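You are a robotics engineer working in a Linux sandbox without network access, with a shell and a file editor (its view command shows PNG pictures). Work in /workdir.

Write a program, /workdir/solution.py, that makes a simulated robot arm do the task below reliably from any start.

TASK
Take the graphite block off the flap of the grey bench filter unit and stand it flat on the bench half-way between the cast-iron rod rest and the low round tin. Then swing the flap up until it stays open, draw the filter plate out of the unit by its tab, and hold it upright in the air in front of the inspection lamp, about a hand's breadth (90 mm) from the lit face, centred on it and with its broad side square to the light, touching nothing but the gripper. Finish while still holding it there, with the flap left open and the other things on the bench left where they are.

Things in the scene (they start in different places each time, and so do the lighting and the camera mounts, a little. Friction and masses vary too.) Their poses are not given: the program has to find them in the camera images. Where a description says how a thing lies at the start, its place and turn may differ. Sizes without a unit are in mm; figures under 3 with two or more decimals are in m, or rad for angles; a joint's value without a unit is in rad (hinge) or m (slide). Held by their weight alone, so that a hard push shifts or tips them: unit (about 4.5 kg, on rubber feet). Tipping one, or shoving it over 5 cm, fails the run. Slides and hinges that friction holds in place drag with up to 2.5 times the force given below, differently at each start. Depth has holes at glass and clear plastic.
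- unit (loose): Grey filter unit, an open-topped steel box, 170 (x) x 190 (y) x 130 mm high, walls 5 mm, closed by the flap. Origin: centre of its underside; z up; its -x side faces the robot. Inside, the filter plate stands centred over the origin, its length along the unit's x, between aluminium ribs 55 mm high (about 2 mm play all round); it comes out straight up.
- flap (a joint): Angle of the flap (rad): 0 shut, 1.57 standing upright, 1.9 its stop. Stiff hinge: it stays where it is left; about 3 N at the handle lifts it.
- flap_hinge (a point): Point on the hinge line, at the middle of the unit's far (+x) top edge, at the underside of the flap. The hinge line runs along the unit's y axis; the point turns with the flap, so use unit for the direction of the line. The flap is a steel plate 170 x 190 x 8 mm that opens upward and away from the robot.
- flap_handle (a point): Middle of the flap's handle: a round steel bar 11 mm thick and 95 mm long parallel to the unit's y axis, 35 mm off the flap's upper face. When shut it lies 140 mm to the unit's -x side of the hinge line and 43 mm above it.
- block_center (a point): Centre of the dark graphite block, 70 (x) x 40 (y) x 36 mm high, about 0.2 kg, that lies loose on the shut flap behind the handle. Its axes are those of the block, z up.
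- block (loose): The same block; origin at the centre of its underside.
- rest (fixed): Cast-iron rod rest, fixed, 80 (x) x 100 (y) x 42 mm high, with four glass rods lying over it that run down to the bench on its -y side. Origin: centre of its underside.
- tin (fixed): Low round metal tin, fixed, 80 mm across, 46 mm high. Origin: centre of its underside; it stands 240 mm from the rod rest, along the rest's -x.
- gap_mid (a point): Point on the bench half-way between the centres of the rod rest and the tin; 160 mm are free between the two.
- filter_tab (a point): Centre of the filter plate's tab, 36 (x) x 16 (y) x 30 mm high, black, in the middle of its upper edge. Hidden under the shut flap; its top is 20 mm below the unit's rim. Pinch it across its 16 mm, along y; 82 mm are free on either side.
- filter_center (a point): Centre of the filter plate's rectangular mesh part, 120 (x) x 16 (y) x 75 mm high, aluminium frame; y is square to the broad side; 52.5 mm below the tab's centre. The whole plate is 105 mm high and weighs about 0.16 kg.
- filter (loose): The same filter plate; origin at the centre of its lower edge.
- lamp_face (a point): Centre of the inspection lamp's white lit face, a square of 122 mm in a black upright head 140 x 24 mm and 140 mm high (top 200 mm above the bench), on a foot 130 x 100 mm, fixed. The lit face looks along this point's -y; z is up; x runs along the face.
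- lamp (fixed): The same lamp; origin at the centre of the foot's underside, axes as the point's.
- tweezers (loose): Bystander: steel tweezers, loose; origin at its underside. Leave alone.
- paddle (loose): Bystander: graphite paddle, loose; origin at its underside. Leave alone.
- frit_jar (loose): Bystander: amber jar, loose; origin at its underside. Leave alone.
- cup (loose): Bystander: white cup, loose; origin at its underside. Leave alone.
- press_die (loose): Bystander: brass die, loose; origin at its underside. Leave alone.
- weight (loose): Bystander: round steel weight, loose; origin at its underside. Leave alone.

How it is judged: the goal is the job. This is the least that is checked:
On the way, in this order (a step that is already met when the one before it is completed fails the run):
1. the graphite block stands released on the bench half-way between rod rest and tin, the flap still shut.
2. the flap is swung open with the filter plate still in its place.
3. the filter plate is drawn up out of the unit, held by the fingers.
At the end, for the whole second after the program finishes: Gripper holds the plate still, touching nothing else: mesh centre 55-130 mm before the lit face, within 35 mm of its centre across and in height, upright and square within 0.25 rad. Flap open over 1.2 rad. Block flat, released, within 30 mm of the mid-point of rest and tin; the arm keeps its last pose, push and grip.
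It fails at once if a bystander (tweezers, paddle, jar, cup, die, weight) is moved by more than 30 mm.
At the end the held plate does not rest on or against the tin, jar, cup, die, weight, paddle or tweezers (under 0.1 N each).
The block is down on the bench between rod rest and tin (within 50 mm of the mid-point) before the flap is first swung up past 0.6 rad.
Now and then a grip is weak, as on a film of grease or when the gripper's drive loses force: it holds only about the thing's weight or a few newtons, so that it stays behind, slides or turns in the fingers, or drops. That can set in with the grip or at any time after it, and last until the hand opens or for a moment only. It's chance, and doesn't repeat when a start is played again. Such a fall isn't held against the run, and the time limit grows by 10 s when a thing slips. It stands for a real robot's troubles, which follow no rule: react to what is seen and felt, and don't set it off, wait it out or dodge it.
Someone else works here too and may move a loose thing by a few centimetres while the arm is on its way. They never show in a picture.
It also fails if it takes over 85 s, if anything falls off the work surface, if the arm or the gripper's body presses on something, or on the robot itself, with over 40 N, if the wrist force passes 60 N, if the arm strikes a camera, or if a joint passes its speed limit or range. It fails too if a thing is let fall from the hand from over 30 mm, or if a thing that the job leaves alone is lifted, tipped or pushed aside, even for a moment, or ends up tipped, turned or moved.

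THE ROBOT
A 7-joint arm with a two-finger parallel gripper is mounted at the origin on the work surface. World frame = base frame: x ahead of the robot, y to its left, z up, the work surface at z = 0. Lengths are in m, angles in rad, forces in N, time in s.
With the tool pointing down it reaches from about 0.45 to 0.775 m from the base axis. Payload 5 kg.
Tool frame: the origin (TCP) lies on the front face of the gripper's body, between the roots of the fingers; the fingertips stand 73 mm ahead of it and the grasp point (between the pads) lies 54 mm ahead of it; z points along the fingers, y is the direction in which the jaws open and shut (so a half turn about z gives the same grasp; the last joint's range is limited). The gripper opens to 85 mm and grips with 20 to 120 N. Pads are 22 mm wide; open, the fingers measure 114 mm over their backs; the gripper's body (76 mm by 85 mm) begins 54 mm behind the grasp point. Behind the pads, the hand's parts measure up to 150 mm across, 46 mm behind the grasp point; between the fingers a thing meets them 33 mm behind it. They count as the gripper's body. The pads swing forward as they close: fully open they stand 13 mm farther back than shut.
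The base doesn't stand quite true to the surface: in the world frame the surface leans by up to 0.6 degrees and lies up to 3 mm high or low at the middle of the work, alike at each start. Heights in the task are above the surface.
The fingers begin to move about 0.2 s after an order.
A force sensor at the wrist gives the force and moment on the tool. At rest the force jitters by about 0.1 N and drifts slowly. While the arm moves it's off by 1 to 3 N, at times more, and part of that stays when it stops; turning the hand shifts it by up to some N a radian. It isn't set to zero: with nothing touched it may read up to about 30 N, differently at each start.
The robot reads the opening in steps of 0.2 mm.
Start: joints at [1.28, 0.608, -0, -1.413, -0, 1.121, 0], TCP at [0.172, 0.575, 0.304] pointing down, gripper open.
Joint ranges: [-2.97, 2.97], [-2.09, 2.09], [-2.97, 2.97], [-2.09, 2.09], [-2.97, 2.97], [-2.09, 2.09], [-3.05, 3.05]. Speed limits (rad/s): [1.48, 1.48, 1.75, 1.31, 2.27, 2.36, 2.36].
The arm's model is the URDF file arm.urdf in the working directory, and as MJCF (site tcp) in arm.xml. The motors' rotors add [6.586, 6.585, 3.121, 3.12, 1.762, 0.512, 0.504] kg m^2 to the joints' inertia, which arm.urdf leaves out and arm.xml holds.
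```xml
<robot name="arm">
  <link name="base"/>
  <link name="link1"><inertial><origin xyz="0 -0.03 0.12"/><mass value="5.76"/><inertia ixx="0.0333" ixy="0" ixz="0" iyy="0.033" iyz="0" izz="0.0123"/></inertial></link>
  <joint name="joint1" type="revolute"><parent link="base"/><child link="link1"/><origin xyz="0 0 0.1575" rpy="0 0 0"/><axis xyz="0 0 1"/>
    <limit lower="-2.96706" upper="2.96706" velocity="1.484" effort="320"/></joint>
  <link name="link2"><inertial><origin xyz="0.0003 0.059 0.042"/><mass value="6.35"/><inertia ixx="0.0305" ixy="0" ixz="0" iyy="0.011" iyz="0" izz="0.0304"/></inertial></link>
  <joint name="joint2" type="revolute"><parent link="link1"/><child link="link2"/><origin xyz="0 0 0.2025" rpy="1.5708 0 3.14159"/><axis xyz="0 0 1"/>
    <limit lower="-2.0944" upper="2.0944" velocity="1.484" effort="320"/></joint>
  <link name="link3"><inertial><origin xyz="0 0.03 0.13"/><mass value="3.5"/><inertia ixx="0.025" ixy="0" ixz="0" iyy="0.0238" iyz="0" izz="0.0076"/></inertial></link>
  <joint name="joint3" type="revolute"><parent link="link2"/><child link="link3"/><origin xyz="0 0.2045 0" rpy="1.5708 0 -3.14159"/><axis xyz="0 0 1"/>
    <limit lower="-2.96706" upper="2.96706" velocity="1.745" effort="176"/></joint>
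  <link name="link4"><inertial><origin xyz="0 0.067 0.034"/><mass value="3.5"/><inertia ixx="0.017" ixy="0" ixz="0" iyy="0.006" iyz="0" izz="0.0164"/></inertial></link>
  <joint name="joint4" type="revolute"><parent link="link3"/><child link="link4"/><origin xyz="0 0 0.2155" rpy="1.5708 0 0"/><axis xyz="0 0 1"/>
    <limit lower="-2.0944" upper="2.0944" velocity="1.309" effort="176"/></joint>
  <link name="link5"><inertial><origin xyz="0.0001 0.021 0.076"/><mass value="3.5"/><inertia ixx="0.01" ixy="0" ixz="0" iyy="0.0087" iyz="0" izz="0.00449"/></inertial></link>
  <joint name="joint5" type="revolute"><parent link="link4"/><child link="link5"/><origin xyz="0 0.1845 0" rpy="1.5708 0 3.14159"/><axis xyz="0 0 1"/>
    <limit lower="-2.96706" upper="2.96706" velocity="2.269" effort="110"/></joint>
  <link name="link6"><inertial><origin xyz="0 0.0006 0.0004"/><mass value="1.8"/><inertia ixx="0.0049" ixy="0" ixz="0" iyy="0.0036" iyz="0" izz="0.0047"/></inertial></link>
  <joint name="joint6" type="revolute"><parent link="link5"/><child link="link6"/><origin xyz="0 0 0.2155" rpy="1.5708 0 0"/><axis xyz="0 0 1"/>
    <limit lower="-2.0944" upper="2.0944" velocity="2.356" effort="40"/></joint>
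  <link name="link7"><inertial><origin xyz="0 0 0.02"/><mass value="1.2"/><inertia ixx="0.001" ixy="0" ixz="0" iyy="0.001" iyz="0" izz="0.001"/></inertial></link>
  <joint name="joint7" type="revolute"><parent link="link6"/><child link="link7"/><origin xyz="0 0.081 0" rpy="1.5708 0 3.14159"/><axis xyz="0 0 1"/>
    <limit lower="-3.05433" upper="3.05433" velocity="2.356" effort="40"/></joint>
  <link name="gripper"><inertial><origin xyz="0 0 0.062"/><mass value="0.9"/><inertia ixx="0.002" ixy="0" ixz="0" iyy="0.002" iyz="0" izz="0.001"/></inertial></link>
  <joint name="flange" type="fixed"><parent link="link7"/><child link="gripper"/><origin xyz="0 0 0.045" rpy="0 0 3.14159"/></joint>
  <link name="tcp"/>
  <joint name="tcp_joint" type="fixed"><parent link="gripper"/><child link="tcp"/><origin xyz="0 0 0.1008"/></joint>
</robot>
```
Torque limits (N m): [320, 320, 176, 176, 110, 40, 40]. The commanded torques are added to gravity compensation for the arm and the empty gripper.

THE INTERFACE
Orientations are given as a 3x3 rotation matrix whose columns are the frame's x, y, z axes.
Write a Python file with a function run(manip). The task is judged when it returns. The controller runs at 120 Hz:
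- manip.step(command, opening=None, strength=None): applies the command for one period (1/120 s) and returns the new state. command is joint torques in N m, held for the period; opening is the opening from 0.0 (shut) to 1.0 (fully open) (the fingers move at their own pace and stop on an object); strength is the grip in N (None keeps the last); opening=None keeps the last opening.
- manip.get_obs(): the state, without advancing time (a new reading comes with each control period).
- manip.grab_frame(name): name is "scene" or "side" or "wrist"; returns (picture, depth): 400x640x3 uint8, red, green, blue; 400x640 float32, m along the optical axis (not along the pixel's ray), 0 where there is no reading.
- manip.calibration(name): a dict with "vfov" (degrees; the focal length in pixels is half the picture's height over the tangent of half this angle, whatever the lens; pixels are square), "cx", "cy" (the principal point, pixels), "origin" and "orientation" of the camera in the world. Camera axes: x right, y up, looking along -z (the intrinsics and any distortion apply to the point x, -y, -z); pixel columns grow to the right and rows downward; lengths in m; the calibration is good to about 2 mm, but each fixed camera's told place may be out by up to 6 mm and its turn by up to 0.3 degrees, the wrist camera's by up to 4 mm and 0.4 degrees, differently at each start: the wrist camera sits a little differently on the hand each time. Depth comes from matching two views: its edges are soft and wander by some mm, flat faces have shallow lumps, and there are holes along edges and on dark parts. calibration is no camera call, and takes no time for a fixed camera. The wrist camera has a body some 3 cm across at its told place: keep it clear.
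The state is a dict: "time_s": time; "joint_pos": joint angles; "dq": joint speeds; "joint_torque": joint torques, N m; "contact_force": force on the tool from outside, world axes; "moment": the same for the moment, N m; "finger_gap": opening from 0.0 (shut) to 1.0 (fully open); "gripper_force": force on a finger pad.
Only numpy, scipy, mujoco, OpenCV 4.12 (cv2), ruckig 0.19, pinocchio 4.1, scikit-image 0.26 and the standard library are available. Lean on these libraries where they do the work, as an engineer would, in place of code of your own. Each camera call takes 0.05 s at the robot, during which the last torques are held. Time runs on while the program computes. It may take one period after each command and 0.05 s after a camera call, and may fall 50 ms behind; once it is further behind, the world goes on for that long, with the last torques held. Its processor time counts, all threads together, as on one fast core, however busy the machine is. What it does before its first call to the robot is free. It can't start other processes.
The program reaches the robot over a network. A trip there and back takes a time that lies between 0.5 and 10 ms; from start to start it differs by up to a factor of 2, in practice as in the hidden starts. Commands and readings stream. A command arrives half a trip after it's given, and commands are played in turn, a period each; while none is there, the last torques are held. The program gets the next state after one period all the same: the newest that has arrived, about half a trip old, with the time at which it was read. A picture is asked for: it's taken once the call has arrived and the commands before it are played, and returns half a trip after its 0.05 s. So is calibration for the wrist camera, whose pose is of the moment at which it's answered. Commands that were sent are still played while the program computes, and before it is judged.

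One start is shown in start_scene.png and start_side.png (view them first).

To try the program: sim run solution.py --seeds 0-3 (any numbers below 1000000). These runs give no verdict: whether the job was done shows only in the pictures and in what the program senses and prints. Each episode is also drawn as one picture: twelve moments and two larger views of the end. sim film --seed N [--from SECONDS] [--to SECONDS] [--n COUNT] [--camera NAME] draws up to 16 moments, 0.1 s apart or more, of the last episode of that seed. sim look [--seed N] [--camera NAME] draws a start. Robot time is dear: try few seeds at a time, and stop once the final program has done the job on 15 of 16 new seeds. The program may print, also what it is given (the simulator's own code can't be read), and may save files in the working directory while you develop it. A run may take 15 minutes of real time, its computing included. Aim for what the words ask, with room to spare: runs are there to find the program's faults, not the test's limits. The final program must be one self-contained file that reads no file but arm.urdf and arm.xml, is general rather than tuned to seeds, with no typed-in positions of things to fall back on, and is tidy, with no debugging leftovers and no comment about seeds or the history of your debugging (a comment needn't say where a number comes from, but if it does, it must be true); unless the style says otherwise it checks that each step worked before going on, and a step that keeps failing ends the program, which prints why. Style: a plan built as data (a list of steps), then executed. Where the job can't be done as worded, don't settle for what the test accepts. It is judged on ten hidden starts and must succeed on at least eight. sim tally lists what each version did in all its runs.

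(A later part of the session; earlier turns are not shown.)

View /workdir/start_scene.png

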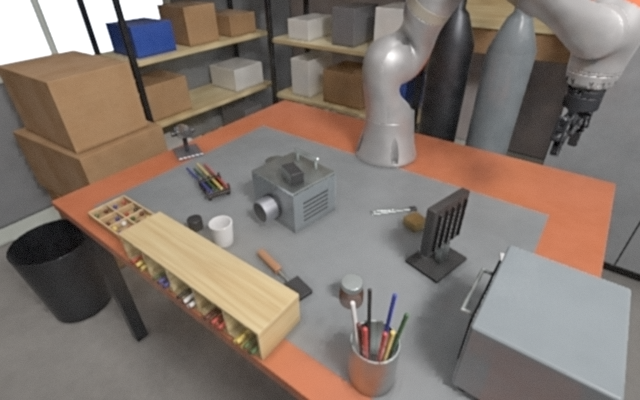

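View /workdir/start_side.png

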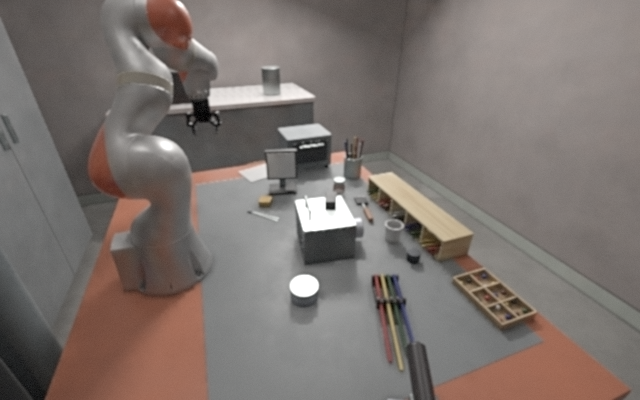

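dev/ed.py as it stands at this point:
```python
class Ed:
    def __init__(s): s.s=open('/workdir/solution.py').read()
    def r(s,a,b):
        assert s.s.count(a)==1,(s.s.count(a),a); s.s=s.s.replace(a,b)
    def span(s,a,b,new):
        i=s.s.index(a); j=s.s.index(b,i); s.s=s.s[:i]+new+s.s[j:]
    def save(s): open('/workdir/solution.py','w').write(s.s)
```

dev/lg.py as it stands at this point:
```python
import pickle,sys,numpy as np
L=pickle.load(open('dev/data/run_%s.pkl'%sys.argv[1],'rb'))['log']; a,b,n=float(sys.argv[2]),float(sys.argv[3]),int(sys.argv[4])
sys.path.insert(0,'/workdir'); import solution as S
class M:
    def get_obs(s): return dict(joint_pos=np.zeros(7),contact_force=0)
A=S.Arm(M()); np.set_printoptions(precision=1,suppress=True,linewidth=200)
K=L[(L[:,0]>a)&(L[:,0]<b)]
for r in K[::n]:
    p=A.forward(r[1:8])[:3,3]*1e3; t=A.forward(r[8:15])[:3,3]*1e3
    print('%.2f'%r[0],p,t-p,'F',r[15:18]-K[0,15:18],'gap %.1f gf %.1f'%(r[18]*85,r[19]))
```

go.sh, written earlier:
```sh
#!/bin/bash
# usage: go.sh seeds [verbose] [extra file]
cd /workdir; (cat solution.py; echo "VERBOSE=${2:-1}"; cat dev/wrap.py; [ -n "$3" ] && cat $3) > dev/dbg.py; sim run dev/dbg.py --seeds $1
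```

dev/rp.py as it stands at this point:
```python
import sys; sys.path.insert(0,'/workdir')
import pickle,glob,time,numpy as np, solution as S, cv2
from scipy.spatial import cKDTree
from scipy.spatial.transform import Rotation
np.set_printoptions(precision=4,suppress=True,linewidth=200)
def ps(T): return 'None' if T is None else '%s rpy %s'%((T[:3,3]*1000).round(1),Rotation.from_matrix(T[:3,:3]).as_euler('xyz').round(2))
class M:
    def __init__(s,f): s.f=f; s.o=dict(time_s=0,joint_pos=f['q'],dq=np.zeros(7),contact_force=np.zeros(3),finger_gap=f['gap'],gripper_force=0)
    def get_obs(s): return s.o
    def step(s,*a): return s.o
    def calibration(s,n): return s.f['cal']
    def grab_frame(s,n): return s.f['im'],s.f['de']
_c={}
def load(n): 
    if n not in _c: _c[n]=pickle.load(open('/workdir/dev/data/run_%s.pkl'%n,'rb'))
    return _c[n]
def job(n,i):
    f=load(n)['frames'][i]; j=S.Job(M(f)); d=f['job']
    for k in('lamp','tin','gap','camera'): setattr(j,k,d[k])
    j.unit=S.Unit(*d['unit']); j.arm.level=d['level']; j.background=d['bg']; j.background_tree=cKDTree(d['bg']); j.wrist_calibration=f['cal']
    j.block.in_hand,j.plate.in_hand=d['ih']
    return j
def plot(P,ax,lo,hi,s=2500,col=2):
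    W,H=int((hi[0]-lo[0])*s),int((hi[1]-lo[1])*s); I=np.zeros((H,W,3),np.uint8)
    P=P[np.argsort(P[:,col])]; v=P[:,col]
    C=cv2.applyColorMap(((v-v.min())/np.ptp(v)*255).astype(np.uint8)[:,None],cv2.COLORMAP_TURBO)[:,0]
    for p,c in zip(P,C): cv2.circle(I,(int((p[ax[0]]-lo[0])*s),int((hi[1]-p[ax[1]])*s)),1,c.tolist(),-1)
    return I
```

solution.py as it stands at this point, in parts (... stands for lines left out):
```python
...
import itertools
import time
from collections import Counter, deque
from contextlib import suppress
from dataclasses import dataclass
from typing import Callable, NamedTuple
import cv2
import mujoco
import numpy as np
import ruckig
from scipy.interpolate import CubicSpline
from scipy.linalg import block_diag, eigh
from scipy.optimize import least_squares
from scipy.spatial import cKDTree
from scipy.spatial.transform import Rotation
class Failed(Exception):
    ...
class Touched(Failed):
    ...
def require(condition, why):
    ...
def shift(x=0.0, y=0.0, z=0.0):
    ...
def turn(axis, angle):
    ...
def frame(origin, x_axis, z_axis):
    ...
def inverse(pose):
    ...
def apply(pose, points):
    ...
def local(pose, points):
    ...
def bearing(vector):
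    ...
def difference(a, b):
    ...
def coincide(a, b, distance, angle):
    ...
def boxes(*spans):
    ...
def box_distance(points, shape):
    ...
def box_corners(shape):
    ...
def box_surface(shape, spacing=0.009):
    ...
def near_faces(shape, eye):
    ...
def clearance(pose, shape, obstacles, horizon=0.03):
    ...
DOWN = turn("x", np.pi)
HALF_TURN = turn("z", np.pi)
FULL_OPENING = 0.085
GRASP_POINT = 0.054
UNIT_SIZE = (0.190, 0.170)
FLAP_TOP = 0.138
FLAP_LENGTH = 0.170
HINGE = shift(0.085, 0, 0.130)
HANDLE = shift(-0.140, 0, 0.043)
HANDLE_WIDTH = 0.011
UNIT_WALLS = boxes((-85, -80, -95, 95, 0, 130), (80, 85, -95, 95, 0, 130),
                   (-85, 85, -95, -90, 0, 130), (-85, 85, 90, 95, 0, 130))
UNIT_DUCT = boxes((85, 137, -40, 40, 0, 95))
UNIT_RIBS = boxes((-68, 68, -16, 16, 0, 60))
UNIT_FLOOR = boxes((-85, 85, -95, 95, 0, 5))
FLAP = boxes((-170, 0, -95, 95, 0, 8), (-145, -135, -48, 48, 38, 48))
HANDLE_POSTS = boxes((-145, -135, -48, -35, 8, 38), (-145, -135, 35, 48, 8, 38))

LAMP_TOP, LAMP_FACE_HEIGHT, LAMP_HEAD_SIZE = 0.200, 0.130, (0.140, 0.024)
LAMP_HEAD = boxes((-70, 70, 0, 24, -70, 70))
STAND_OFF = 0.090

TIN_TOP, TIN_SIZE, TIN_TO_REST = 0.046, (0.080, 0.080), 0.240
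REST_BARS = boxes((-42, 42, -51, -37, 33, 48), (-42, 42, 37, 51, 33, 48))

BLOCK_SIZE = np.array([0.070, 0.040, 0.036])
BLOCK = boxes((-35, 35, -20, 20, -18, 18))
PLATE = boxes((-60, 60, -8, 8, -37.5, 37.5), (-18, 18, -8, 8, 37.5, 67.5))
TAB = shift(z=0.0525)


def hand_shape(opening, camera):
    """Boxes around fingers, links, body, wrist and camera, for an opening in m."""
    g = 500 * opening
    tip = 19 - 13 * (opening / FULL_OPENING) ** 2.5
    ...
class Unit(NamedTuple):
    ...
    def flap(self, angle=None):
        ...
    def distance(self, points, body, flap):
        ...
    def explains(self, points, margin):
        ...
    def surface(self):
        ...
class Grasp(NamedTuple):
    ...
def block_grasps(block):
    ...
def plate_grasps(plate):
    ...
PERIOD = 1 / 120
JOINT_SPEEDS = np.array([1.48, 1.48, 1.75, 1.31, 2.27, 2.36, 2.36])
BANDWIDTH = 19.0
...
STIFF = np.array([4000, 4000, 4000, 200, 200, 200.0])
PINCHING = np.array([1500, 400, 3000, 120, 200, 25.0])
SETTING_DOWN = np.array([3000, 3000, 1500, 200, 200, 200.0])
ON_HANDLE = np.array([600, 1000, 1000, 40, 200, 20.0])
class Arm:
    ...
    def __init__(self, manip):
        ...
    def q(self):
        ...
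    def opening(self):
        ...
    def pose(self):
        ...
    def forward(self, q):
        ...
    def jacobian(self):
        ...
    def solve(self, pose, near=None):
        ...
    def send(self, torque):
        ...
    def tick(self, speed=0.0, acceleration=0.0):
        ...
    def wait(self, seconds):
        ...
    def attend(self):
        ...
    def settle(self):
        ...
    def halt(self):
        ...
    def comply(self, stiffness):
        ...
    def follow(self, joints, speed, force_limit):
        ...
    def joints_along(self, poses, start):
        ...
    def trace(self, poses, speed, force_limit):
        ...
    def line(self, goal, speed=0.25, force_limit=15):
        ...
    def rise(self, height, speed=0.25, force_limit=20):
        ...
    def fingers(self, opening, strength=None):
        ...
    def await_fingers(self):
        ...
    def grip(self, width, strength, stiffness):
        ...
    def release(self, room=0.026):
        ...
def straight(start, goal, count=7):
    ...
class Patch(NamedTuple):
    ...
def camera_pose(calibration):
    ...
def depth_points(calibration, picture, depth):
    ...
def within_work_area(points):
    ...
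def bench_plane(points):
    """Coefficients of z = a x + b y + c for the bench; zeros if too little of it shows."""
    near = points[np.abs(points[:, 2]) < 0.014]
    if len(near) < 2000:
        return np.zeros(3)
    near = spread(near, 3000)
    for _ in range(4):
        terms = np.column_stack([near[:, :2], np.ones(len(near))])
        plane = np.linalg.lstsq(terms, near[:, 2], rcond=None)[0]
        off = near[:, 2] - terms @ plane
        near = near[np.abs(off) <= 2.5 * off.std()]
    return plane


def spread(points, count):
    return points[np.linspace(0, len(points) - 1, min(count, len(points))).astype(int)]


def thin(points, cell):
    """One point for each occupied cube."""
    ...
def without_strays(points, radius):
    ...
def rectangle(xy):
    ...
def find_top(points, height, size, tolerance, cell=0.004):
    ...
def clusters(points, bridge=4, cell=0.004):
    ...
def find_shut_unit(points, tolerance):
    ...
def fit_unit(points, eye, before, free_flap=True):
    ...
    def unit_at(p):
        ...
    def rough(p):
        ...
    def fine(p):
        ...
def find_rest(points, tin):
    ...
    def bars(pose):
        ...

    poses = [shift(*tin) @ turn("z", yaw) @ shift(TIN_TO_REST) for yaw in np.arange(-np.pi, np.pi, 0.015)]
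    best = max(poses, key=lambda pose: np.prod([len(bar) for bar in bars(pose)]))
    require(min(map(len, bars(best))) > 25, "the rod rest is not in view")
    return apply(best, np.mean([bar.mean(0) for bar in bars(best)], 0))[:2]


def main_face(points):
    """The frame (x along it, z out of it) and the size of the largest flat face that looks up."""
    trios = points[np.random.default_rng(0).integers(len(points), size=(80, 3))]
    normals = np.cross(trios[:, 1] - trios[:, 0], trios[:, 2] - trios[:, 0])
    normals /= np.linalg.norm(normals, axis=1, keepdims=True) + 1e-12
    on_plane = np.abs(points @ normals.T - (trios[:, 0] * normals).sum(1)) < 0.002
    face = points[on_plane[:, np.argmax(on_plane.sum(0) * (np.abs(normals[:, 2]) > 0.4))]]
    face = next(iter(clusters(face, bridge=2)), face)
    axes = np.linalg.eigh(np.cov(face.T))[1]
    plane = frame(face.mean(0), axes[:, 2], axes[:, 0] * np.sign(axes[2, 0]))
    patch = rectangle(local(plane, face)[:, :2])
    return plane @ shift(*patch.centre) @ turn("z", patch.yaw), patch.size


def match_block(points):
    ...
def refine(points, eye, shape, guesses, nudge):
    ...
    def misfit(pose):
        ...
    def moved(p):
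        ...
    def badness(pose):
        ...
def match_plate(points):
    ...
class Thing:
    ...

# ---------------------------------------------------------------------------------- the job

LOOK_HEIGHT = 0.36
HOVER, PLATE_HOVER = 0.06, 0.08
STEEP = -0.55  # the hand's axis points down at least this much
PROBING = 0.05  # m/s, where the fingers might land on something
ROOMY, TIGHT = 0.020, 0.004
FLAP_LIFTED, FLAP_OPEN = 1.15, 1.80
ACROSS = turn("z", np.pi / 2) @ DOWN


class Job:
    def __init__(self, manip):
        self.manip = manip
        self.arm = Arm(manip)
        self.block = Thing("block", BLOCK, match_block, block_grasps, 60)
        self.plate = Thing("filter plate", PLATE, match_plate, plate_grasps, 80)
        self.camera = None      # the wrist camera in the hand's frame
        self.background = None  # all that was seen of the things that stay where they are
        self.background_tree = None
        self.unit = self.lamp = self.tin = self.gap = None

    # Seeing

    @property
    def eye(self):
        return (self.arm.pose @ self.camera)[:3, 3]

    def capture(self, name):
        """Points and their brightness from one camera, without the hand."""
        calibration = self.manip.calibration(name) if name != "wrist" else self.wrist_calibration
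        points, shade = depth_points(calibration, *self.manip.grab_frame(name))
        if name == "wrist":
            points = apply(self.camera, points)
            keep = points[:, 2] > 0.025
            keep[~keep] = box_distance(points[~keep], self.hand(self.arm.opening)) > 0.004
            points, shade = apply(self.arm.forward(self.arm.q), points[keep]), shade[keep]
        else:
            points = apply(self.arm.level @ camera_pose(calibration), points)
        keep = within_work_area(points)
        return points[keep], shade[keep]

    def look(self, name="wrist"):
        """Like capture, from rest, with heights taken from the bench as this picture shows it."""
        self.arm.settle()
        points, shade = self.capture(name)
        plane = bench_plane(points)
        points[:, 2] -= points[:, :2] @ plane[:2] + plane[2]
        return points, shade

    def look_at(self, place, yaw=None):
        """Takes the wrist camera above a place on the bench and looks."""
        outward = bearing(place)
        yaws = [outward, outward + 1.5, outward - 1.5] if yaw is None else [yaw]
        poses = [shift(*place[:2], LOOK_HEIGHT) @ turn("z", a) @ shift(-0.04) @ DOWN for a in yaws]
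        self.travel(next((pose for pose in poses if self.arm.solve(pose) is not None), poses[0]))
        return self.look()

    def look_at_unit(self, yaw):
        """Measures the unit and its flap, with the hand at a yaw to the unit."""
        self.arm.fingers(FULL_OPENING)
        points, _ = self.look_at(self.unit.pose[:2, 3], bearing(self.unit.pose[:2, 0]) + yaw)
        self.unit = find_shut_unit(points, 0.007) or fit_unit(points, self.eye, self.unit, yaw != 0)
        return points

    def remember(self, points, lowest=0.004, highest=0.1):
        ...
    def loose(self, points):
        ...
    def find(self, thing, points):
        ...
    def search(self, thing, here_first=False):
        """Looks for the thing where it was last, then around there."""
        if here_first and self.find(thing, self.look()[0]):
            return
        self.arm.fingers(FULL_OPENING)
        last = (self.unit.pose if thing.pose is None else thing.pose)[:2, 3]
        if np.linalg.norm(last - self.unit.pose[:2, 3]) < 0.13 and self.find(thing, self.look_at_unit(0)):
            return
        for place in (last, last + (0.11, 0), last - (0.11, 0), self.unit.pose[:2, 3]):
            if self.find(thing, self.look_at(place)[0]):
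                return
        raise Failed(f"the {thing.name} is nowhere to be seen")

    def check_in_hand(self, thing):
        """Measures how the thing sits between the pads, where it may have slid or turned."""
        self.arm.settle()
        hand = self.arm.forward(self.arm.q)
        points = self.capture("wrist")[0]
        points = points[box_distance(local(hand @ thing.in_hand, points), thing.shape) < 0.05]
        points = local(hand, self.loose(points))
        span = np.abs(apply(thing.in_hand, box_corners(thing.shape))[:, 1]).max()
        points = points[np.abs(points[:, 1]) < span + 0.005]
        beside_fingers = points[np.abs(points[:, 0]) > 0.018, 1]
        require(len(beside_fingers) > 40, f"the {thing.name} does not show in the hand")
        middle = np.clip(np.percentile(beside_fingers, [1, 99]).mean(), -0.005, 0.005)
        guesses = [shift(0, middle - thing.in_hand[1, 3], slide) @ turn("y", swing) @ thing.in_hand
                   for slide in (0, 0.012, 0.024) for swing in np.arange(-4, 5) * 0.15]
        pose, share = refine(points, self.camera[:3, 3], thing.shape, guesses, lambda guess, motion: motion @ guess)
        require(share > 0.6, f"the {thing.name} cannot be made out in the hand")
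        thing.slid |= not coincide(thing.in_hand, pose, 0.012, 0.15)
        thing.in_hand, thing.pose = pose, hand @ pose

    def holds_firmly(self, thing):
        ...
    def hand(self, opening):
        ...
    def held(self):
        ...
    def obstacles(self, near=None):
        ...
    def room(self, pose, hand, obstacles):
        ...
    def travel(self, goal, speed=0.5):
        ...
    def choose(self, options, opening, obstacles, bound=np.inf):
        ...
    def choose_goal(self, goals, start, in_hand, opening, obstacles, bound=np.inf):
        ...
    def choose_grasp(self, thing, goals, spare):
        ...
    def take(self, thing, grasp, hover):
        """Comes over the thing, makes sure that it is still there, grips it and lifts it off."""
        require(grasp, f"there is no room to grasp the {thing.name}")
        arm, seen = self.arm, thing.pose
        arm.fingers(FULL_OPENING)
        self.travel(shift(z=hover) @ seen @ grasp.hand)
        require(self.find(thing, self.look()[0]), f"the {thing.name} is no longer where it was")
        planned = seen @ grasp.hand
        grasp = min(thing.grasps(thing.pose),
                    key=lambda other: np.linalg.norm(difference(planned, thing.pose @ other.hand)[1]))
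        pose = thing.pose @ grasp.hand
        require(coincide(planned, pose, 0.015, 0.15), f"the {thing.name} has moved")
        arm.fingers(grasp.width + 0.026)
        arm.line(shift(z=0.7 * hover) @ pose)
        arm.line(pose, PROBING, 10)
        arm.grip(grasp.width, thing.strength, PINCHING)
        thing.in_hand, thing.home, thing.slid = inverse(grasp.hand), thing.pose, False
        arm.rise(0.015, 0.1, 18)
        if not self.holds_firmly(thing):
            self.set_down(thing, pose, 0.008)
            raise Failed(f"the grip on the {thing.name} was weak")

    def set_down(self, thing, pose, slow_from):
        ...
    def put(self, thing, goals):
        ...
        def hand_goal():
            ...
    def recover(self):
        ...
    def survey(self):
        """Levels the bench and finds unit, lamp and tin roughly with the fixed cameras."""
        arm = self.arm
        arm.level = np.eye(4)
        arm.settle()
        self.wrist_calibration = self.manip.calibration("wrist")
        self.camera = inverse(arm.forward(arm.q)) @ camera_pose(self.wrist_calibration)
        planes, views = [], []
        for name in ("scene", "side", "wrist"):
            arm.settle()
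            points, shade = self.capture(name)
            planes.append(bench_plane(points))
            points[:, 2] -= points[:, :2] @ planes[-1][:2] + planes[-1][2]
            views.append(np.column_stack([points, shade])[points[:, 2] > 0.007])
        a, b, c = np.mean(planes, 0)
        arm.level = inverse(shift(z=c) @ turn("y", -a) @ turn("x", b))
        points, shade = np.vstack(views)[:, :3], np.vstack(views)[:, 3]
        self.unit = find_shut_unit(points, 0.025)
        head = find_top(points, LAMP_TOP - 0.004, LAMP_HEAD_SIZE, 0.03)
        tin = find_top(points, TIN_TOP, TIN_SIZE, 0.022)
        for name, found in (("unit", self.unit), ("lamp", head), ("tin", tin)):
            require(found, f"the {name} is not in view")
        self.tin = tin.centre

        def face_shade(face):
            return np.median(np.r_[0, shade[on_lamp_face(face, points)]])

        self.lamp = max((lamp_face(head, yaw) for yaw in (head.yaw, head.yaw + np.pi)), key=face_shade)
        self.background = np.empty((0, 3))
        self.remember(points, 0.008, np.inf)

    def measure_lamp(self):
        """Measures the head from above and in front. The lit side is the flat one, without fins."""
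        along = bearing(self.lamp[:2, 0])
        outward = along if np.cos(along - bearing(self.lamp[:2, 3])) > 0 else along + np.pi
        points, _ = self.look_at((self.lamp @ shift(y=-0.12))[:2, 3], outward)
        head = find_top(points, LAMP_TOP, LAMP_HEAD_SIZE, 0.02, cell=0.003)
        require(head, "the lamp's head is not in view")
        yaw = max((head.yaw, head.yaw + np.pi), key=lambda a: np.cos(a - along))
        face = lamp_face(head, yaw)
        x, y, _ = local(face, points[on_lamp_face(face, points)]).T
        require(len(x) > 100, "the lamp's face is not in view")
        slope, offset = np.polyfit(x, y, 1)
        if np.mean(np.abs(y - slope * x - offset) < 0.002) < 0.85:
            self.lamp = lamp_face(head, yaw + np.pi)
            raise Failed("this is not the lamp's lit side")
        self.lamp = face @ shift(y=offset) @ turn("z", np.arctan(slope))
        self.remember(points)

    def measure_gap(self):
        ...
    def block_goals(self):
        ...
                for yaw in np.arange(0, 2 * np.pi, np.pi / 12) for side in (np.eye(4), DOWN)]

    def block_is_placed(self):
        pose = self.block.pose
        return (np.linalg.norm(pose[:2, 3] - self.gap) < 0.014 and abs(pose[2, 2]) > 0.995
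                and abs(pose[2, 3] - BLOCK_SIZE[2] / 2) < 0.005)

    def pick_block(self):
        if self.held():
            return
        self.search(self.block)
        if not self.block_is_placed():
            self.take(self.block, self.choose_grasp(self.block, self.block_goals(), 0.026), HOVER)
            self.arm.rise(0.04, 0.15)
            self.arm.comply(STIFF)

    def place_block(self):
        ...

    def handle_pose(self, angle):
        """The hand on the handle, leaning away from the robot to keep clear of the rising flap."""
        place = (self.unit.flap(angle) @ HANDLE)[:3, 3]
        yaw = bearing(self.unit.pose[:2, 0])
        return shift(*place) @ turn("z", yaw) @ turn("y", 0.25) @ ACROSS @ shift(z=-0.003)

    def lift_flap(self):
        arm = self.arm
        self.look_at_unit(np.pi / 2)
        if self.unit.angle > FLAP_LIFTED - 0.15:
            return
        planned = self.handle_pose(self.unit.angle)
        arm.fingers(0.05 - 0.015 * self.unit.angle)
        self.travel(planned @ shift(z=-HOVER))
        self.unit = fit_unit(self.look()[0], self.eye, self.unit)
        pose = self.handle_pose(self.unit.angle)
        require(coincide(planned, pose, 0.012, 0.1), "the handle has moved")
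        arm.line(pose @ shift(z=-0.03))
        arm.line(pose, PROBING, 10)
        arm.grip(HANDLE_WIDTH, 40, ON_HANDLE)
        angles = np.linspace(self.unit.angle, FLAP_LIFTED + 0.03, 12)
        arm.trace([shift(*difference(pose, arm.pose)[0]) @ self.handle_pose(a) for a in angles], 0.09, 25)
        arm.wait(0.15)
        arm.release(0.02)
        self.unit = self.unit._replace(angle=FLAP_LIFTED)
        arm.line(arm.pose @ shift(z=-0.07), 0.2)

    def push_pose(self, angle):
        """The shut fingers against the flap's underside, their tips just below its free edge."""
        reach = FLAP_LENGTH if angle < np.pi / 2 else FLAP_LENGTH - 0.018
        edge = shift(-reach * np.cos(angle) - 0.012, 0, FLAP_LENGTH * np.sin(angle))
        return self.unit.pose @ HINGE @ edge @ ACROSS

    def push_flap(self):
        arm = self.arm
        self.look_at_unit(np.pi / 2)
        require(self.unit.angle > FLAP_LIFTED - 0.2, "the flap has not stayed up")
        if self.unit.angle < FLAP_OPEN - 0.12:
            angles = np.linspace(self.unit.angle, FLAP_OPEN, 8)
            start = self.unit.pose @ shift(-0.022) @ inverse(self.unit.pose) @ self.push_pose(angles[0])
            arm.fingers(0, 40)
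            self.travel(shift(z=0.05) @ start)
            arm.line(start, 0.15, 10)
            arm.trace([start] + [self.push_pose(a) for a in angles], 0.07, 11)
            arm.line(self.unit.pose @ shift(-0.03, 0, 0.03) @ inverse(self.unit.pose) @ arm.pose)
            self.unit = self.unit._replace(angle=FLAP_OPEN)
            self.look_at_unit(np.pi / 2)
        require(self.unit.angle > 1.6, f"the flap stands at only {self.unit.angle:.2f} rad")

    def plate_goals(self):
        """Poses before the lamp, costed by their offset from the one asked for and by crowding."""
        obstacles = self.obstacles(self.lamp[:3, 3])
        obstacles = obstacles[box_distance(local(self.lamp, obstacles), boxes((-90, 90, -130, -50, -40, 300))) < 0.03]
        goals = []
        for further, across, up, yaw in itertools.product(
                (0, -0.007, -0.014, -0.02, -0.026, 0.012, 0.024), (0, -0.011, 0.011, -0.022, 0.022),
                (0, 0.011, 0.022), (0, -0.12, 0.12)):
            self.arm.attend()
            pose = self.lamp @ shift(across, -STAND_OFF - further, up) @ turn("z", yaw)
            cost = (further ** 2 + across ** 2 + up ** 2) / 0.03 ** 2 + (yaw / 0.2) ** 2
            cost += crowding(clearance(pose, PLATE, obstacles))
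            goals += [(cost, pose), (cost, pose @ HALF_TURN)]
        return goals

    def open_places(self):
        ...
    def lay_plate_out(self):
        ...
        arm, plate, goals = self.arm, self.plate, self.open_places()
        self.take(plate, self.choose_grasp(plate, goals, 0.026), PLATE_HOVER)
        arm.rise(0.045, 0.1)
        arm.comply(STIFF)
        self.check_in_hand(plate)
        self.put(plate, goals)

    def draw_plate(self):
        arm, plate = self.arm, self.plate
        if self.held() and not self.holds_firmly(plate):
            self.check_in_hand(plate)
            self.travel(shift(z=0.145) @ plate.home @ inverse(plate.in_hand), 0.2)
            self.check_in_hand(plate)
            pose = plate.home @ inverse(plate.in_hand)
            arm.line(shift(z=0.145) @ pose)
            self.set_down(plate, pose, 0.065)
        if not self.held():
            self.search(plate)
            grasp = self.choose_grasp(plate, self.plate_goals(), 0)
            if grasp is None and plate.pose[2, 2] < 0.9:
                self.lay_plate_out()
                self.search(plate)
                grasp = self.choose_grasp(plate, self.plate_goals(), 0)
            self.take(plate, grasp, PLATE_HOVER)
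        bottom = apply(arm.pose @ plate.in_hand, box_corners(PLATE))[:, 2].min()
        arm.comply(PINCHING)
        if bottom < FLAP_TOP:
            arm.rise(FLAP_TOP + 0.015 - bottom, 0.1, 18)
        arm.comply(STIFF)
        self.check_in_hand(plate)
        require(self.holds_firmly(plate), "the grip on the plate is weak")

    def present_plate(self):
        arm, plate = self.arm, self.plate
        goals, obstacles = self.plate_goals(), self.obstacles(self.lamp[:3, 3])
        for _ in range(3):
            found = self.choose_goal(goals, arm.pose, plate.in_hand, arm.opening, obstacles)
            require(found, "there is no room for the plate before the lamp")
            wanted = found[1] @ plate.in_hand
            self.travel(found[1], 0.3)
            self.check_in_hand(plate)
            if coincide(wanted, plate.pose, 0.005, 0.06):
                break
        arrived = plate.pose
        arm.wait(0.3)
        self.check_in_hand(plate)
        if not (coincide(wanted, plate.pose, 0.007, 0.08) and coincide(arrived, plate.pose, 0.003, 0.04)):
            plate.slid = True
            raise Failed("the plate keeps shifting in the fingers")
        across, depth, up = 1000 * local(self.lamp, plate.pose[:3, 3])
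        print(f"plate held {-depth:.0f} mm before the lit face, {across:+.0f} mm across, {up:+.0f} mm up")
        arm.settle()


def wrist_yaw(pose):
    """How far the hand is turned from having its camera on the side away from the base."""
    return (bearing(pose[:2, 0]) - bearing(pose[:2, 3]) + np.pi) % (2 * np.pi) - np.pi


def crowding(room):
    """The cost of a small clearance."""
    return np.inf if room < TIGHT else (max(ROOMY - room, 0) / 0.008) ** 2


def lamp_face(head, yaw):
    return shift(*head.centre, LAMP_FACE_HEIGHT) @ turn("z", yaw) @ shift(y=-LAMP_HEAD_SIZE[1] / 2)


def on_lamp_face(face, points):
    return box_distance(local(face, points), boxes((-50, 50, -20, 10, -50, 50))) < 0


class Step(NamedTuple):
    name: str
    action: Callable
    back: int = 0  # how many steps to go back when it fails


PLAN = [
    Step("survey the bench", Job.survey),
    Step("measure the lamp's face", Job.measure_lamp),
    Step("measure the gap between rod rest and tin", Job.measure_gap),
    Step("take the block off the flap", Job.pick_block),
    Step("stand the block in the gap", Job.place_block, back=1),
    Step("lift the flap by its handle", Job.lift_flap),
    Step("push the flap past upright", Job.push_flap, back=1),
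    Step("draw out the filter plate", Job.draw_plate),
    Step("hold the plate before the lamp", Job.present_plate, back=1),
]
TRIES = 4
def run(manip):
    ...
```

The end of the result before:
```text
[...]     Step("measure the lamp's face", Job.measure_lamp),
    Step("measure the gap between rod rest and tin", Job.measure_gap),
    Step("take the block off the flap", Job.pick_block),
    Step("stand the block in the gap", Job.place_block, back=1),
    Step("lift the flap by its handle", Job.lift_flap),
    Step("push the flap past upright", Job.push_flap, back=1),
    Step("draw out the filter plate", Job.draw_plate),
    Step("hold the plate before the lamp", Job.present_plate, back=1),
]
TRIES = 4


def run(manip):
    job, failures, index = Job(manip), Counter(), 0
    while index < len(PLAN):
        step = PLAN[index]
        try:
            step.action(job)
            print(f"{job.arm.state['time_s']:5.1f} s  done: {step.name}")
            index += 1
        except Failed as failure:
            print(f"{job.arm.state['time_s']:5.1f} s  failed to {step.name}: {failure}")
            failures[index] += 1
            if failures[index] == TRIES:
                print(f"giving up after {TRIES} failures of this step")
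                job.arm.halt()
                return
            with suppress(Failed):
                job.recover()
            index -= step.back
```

```bash
cd /workdir/dev; python - <<'EOF'
from ed import Ed
e=Ed()
e.span('    def capture(self','    def look_at(self','''    def wrist_points(self):
        """What the wrist camera sees from rest, without the hand."""
        self.arm.settle()
        points, _ = depth_points(self.lens, *self.manip.grab_frame("wrist"))
        points = apply(self.camera, points)
        keep = points[:, 2] > 0.025
        keep[~keep] = box_distance(points[~keep], self.hand(self.arm.opening)) > 0.004
        points = apply(self.arm.forward(self.arm.q), points[keep])
        return points[within_work_area(points)]

    def look(self):
        """The wrist camera's points, with heights taken from the bench as this picture shows it."""
        points = self.wrist_points()
        return levelled(points, bench_plane(points))

''')
e.r('''def spread(points''','''def levelled(points, plane):
    return points - np.outer(points[:, :2] @ plane[:2] + plane[2], (0, 0, 1))


def spread(points''')
e.s=e.s.replace('points, _ = self.look_at(','points = self.look_at(').replace('self.look()[0]','self.look()').replace('self.look_at(place)[0]','self.look_at(place)')
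e.r('''        self.arm.settle()
        hand = self.arm.forward(self.arm.q)
        points = self.capture("wrist")[0]
''','''        points = self.wrist_points()
        hand = self.arm.forward(self.arm.q)
''')
e.span('        self.wrist_calibration = self.manip','        self.unit = find_shut_unit(points, 0.025)','''        self.lens = self.manip.calibration("wrist")
        self.camera = inverse(arm.forward(arm.q)) @ camera_pose(self.lens)
        planes, views = [bench_plane(self.wrist_points())], []
        for name in ("scene", "side"):
            arm.settle()
            calibration = self.manip.calibration(name)
            points, shade = depth_points(calibration, *self.manip.grab_frame(name))
            points = apply(camera_pose(calibration), points)
            inside = within_work_area(points)
            planes.append(bench_plane(points[inside]))
            view = np.column_stack([levelled(points[inside], planes[-1]), shade[inside]])
            views.append(view[view[:, 2] > 0.007])
        a, b, c = np.mean(planes, 0)
        arm.level = inverse(shift(z=c) @ turn("y", -a) @ turn("x", b))
        points, shade = np.vstack(views)[:, :3], np.vstack(views)[:, 3]
''')
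e.r('''        self.camera = None      # the wrist''','''        self.lens = None        # the wrist camera's calibration
        self.camera = None      # the wrist''')
i=e.s.index('def wrist_yaw'); j=e.s.index('class Step('); h=e.s[i:j]; e.s=e.s[:i]+e.s[j:]
k=h.index('def lamp_face')
e.r('class Job:',h[:k]+'class Job:')
e.r('def main_face(',h[k:]+'def main_face(')
e.r('class Step(','# ---------------------------------------------------------------------------------- the plan\n\nclass Step(')
e.r('''        pose, share = refine(points, self.camera[:3, 3], thing.shape, guesses, lambda guess, motion: motion @ guess)''','''        pose, share = refine(points, self.camera[:3, 3], thing.shape, guesses,
                             lambda guess, motion: motion @ guess)''')
e.r('''        obstacles = obstacles[box_distance(local(self.lamp, obstacles), boxes((-90, 90, -130, -50, -40, 300))) < 0.03]
''','''        region = boxes((-120, 120, -160, -20, -70, 130))
        obstacles = obstacles[box_distance(local(self.lamp, obstacles), region) < 0]
''')
e.r('''    def pick_block(self):
''','''    def pick_block(self):
        """Finds the block, on the flap or wherever it has fallen, and lifts it."""
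''')
e.r('''    def lift_flap(self):
''','''    def lift_flap(self):
        """Pulls the handle along its arc, as far as the fingers stay clear of the flap."""
''')
e.r('''    def push_flap(self):
''','''    def push_flap(self):
        """Pushes the flap on to just short of its stop, which makes room for the hand."""
''')
e.r('''    def draw_plate(self):
''','''    def draw_plate(self):
        """Lifts the plate above the unit's rim. A plate held badly is first put back and taken anew."""
''')
e.r('''    def present_plate(self):
''','''    def present_plate(self):
        """Brings the plate as near to the pose asked for as the room allows, and sees that it stays."""
''')
e.r('FLAP_LIFTED, FLAP_OPEN = 1.15, 1.80\nACROSS = turn("z", np.pi / 2) @ DOWN','FLAP_LIFTED, FLAP_OPEN = 1.15, 1.80\nACROSS = turn("z", np.pi / 2) @ DOWN  # the hand pointing down, its jaws closing along x')
e.r('ROOMY, TIGHT = 0.020, 0.004\n','ROOMY, TIGHT = 0.020, 0.004  # the clearance aimed for, and the least accepted\n')
e.r('''"""Coefficients of z''','''"""Coefficients of z''')
e.r('TAB = shift(z=0.0525)','TAB = shift(z=0.0525)  # block and plate have their origins at the centres of block and mesh')
e.r('LAMP_HEAD = boxes((-70, 70, 0, 24, -70, 70))','LAMP_HEAD = boxes((-70, 70, 0, 24, -70, 70))  # from the centre of the lit face')
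e.save()
EOF
cd ..; sed -i 's/j.wrist_calibration/j.lens/; ' dev/rp.py; awk 'length>118{print FILENAME": "FNR": "length}' solution.py; python -m pyflakes solution.py 2>&1 | head
cat > dev/f_weak.py <<'EOF'
ST={}
_st=Rec.step
def _s(s,t,o=None,g=None):
    x=_st(s,t,o,g); h=JOB.held()
    if h and ST.get(h.name)!='over': ST[h.name]='on'; x=dict(x,gripper_force=20.)
    if not h:
        for k in ST: ST[k]='over'
    return x
Rec.step=_s
EOF
dev/go.sh 8 1 dev/f_weak.py
```

```text
seed 8: ran (65.35 s)
  peaks (forces smoothed over 0.04 s; joint_speed as a share of its limit): {'wrist_N': 8.25, 'joint_speed': 0.65}
  printed:
      1.2 s  done: survey the bench
      3.2 s  done: measure the lamp's face
      5.2 s  done: measure the gap between rod rest and tin
          [7.1] unit [534.1 126.    0. ] rpy [0.   0.   0.14] 0.0
          [7.2] find block [556.2 154.4 155.9] rpy [-0.    0.    2.71]
          [7.2] grasp ('[556.2 154.4 162.9] rpy [-3.14 -0.   -0.43]', 0)
          [8.4] find block [557.3 155.4 155.9] rpy [-0.    0.   -0.43]
          [10.5] grip 0.0389307962529274 60.64842224121094
     13.4 s  failed to take the block off the flap: the grip on the block was weak
          [15.4] unit [533.6 127.    0. ] rpy [0.   0.   0.15] 0.0
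          [15.5] find block [556.3 154.7 156. ] rpy [0.   0.   2.73]
          [15.6] grasp ('[556.3 154.8 163. ] rpy [ 3.14 -0.   -0.41]', 0)
          [16.8] find block [557.1 156.  155.9] rpy [ 0.   -0.    2.72]
          [18.8] grip 0.0389307962529274 60.83311915397644
     19.8 s  done: take the block off the flap
          [22.2] inhand [-0.7 -0.7  6.8] rpy [-3.14  0.01 -3.14]
          [26.1] find block [ 523.3 -263.1   17.1] rpy [-0.    0.   -0.54]
     26.1 s  done: stand the block in the gap
          [27.9] unit [536.5 124.9   0. ] rpy [0.   0.   0.13] 0.0
          [31.1] grip 0.009337060889929742 39.788169264793396
     34.7 s  done: lift the flap by its handle
          [36.1] unit [536.1 126.    0. ] rpy [0.   0.   0.14] 1.109
          [41.2] unit [536.5 125.8   0. ] rpy [0.   0.   0.14] 1.779
     41.2 s  done: push the flap past upright
          [43.1] unit [534.8 126.5   0. ] rpy [0.   0.   0.14] 1.779
          [43.2] find filter plate [531.6 126.1  41.6] rpy [-0.    0.    0.12]
          [43.4] grasp ('[531.7 126.2  94.1] rpy [ 3.14 -0.17  0.12]', 0.17)
          [44.7] find filter plate [533.5 127.5  39.8] rpy [0.   0.02 0.13]
          [47.0] grip 0.015034250585480094 78.08664562180638
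     50.0 s  failed to draw out the filter plate: the grip on the filter plate was weak
          [51.9] unit [534.7 126.5   0. ] rpy [0.   0.   0.14] 1.779
          [52.0] find filter plate [532.3 125.7  41.7] rpy [0.   0.   0.13]
          [52.3] grasp ('[532.4 125.8  94.2] rpy [ 3.14 -0.17  0.13]', 0.17)
          [53.6] find filter plate [532.7 127.4  39.7] rpy [-0.    0.02  0.14]
          [55.9] grip 0.015034250585480094 78.13891053199768
          [58.3] inhand [-7.3 -0.6 49.7] rpy [-3.14 -0.16  0.  ]
     58.3 s  done: draw out the filter plate
          [62.2] inhand [-8.7 -0.5 54.2] rpy [-3.14 -0.17  0.  ]
          [63.0] inhand [-8.7 -0.6 54.1] rpy [-3.14 -0.17  0.  ]
          [63.7] inhand [-8.7 -0.5 54.1] rpy [-3.14 -0.17  0.  ]
    plate held 64 mm before the lit face, -11 mm across, +11 mm up
     63.9 s  done: hold the plate before the lamp
          lamp [599.2 316.9 130. ] rpy [ 0.    0.   -0.13] gap [ 0.5234 -0.2622] block [ 523.3 -263.1   17.1] rpy [-0.    0.   -0.54] flap 1.78
          end clearance hand 0.019 plate 0.011
          dev/data/run_1223661.pkl
seed 8 drawn, picture: /workdir/pics/film_46_8.png
1 run
```

View /workdir/pics/film_46_8.png

```bash
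cd /workdir; python dev/lg.py 1223661 58.3 62.3 16
```

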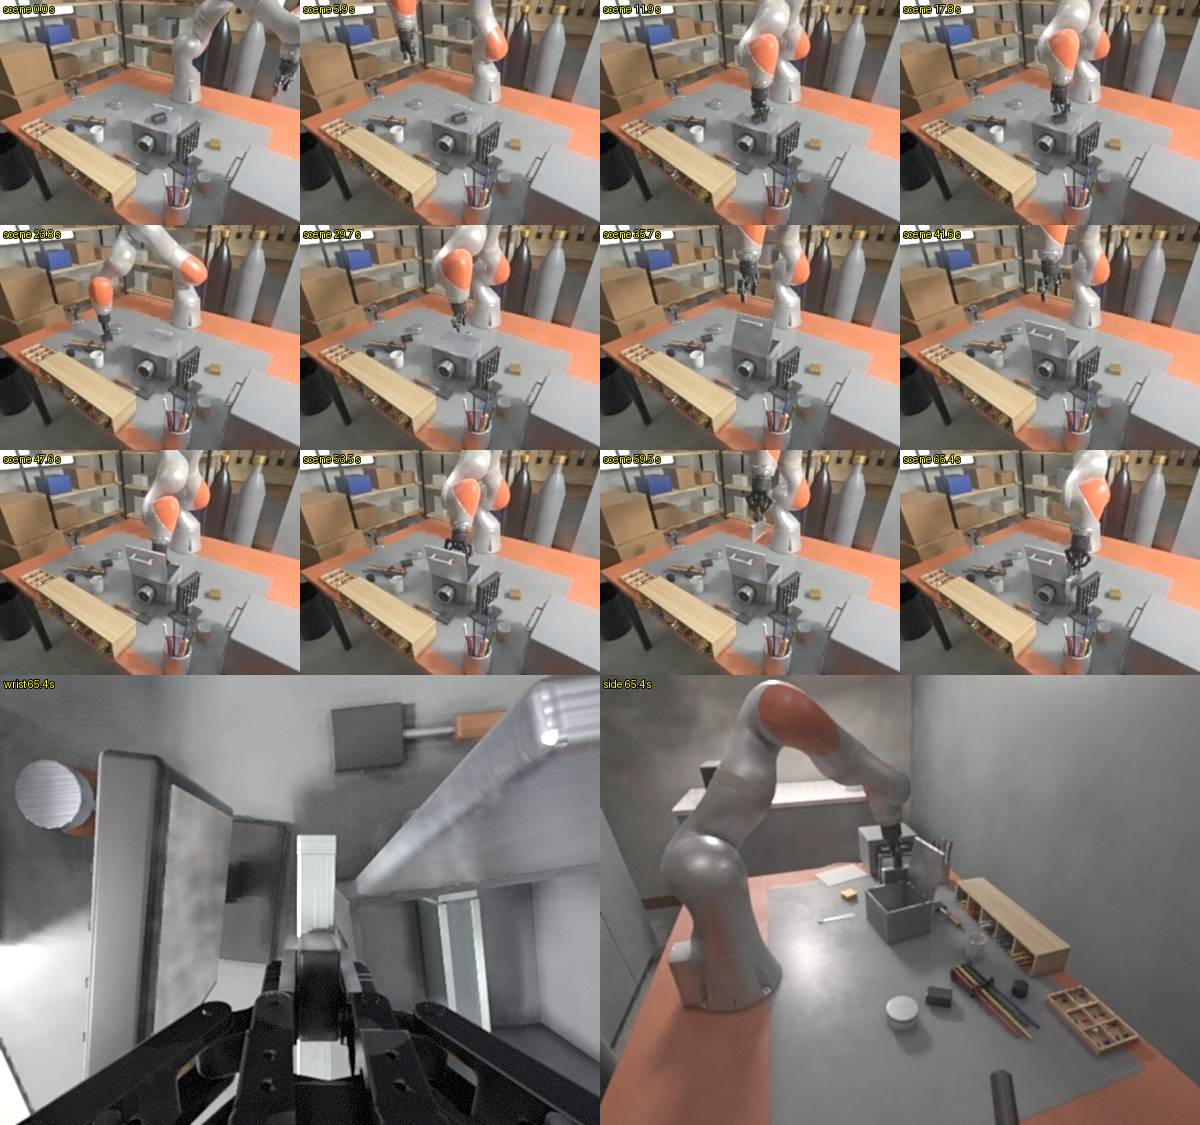

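```text
58.31 [532.7 130.4 240.5] [0.2 0.1 0.5] F [0. 0. 0.] gap 15.0 gf 77.9
58.44 [532.7 130.5 240.5] [0.2 0.1 0.5] F [-0.1  0.1  0.1] gap 15.5 gf 33.1
58.58 [532.7 130.5 241.6] [0.2 0.1 0.5] F [-0.4  0.5 -2.1] gap 14.7 gf 81.9
58.71 [532.8 130.8 256.7] [ 0.1 -0.  -0.5] F [-0.1  0.  -2.9] gap 14.7 gf 81.9
58.84 [532.8 131.1 288.3] [ 0.1  0.  -1.5] F [-0.5  0.4  0.2] gap 14.7 gf 82.0
58.98 [532.8 131.6 321.3] [ 0.1 -0.  -1.3] F [-0.7 -0.2 -0.3] gap 14.7 gf 82.0
59.11 [532.8 132.  354.5] [ 0.1  0.  -1.1] F [-0.3 -0.   0.1] gap 14.7 gf 82.0
59.24 [532.7 132.3 381.3] [ 0.1  0.  -0.6] F [-0.5  0.   3.3] gap 14.7 gf 82.0
59.38 [532.6 132.3 389. ] [0.2 0.1 0.8] F [0.1 0.3 1.2] gap 14.7 gf 82.0
59.51 [532.8 132.9 389.2] [0.3 0.1 0.9] F [-1.2 -0.9 -0.2] gap 14.7 gf 82.0
59.64 [537.4 144.  389.8] [ 0.1 -0.7  0.6] F [-0.9 -1.6 -0.1] gap 14.7 gf 82.0
59.77 [548.5 173.9 390.2] [-0.2 -1.8  0.7] F [-0.9  0.1  1.6] gap 14.7 gf 82.1
59.91 [559.2 212.2 389.8] [-0.  -1.8  0.7] F [0.2 0.3 0.6] gap 14.7 gf 82.1
60.04 [565.5 245.3 388.5] [ 0.3 -1.1  0.8] F [1.1 2.8 0.3] gap 14.7 gf 82.1
60.17 [567.4 258.8 387.8] [0.6 0.5 0.7] F [-0.   2.1 -0.4] gap 14.7 gf 82.2
60.31 [567.4 259.5 387.8] [0.7 1.1 0.6] F [-0.3  0.4  0.4] gap 14.7 gf 82.2
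60.44 [567.4 259.7 380.8] [0.7 0.8 1.3] F [0.5 0.5 1.2] gap 14.7 gf 82.2
60.58 [567.4 259.7 361.5] [0.7 0.6 2. ] F [ 0.1  0.4 -0.1] gap 14.7 gf 82.2
60.71 [567.6 259.7 341.8] [0.6 0.4 1.7] F [ 0.7  0.6 -0.3] gap 14.7 gf 82.2
60.84 [567.7 259.5 321.9] [0.4 0.3 1.6] F [-0.1  0.7  0.2] gap 14.7 gf 82.2
60.98 [567.9 259.4 302. ] [0.3 0.2 1.5] F [ 0.1  0.4 -0.6] gap 14.7 gf 82.2
61.11 [567.9 259.2 281.9] [0.3 0.1 1.6] F [-0.   0.3  0.1] gap 14.7 gf 82.2
61.24 [568. 259. 262.] [0.2 0.1 1.5] F [-0.3  0.2  0.1] gap 14.7 gf 82.2
61.38 [568.  258.7 242. ] [0.2 0.1 1.6] F [-0.   0.5  0.5] gap 14.7 gf 82.2
61.51 [568.  258.4 222. ] [0.2 0.1 1.6] F [-0.2  0.2 -0. ] gap 14.7 gf 82.2
61.64 [568.  258.2 202. ] [0.2 0.2 1.6] F [-1.2  0.4 -0.8] gap 14.7 gf 82.2
61.77 [568.  258.  188.8] [0.2 0.1 1.1] F [-0.8  0.5 -1.8] gap 14.7 gf 82.2
61.91 [568.  258.  188.3] [0.2 0.1 0.2] F [-0.3  0.5  0.2] gap 14.7 gf 82.2
62.04 [568.  258.  188.1] [0.3 0.1 0.4] F [-0.5  0.6 -0. ] gap 14.7 gf 82.2
62.23 [568.1 258.  188. ] [0.2 0.1 0.5] F [-0.3  0.6 -0. ] gap 14.7 gf 82.2
```

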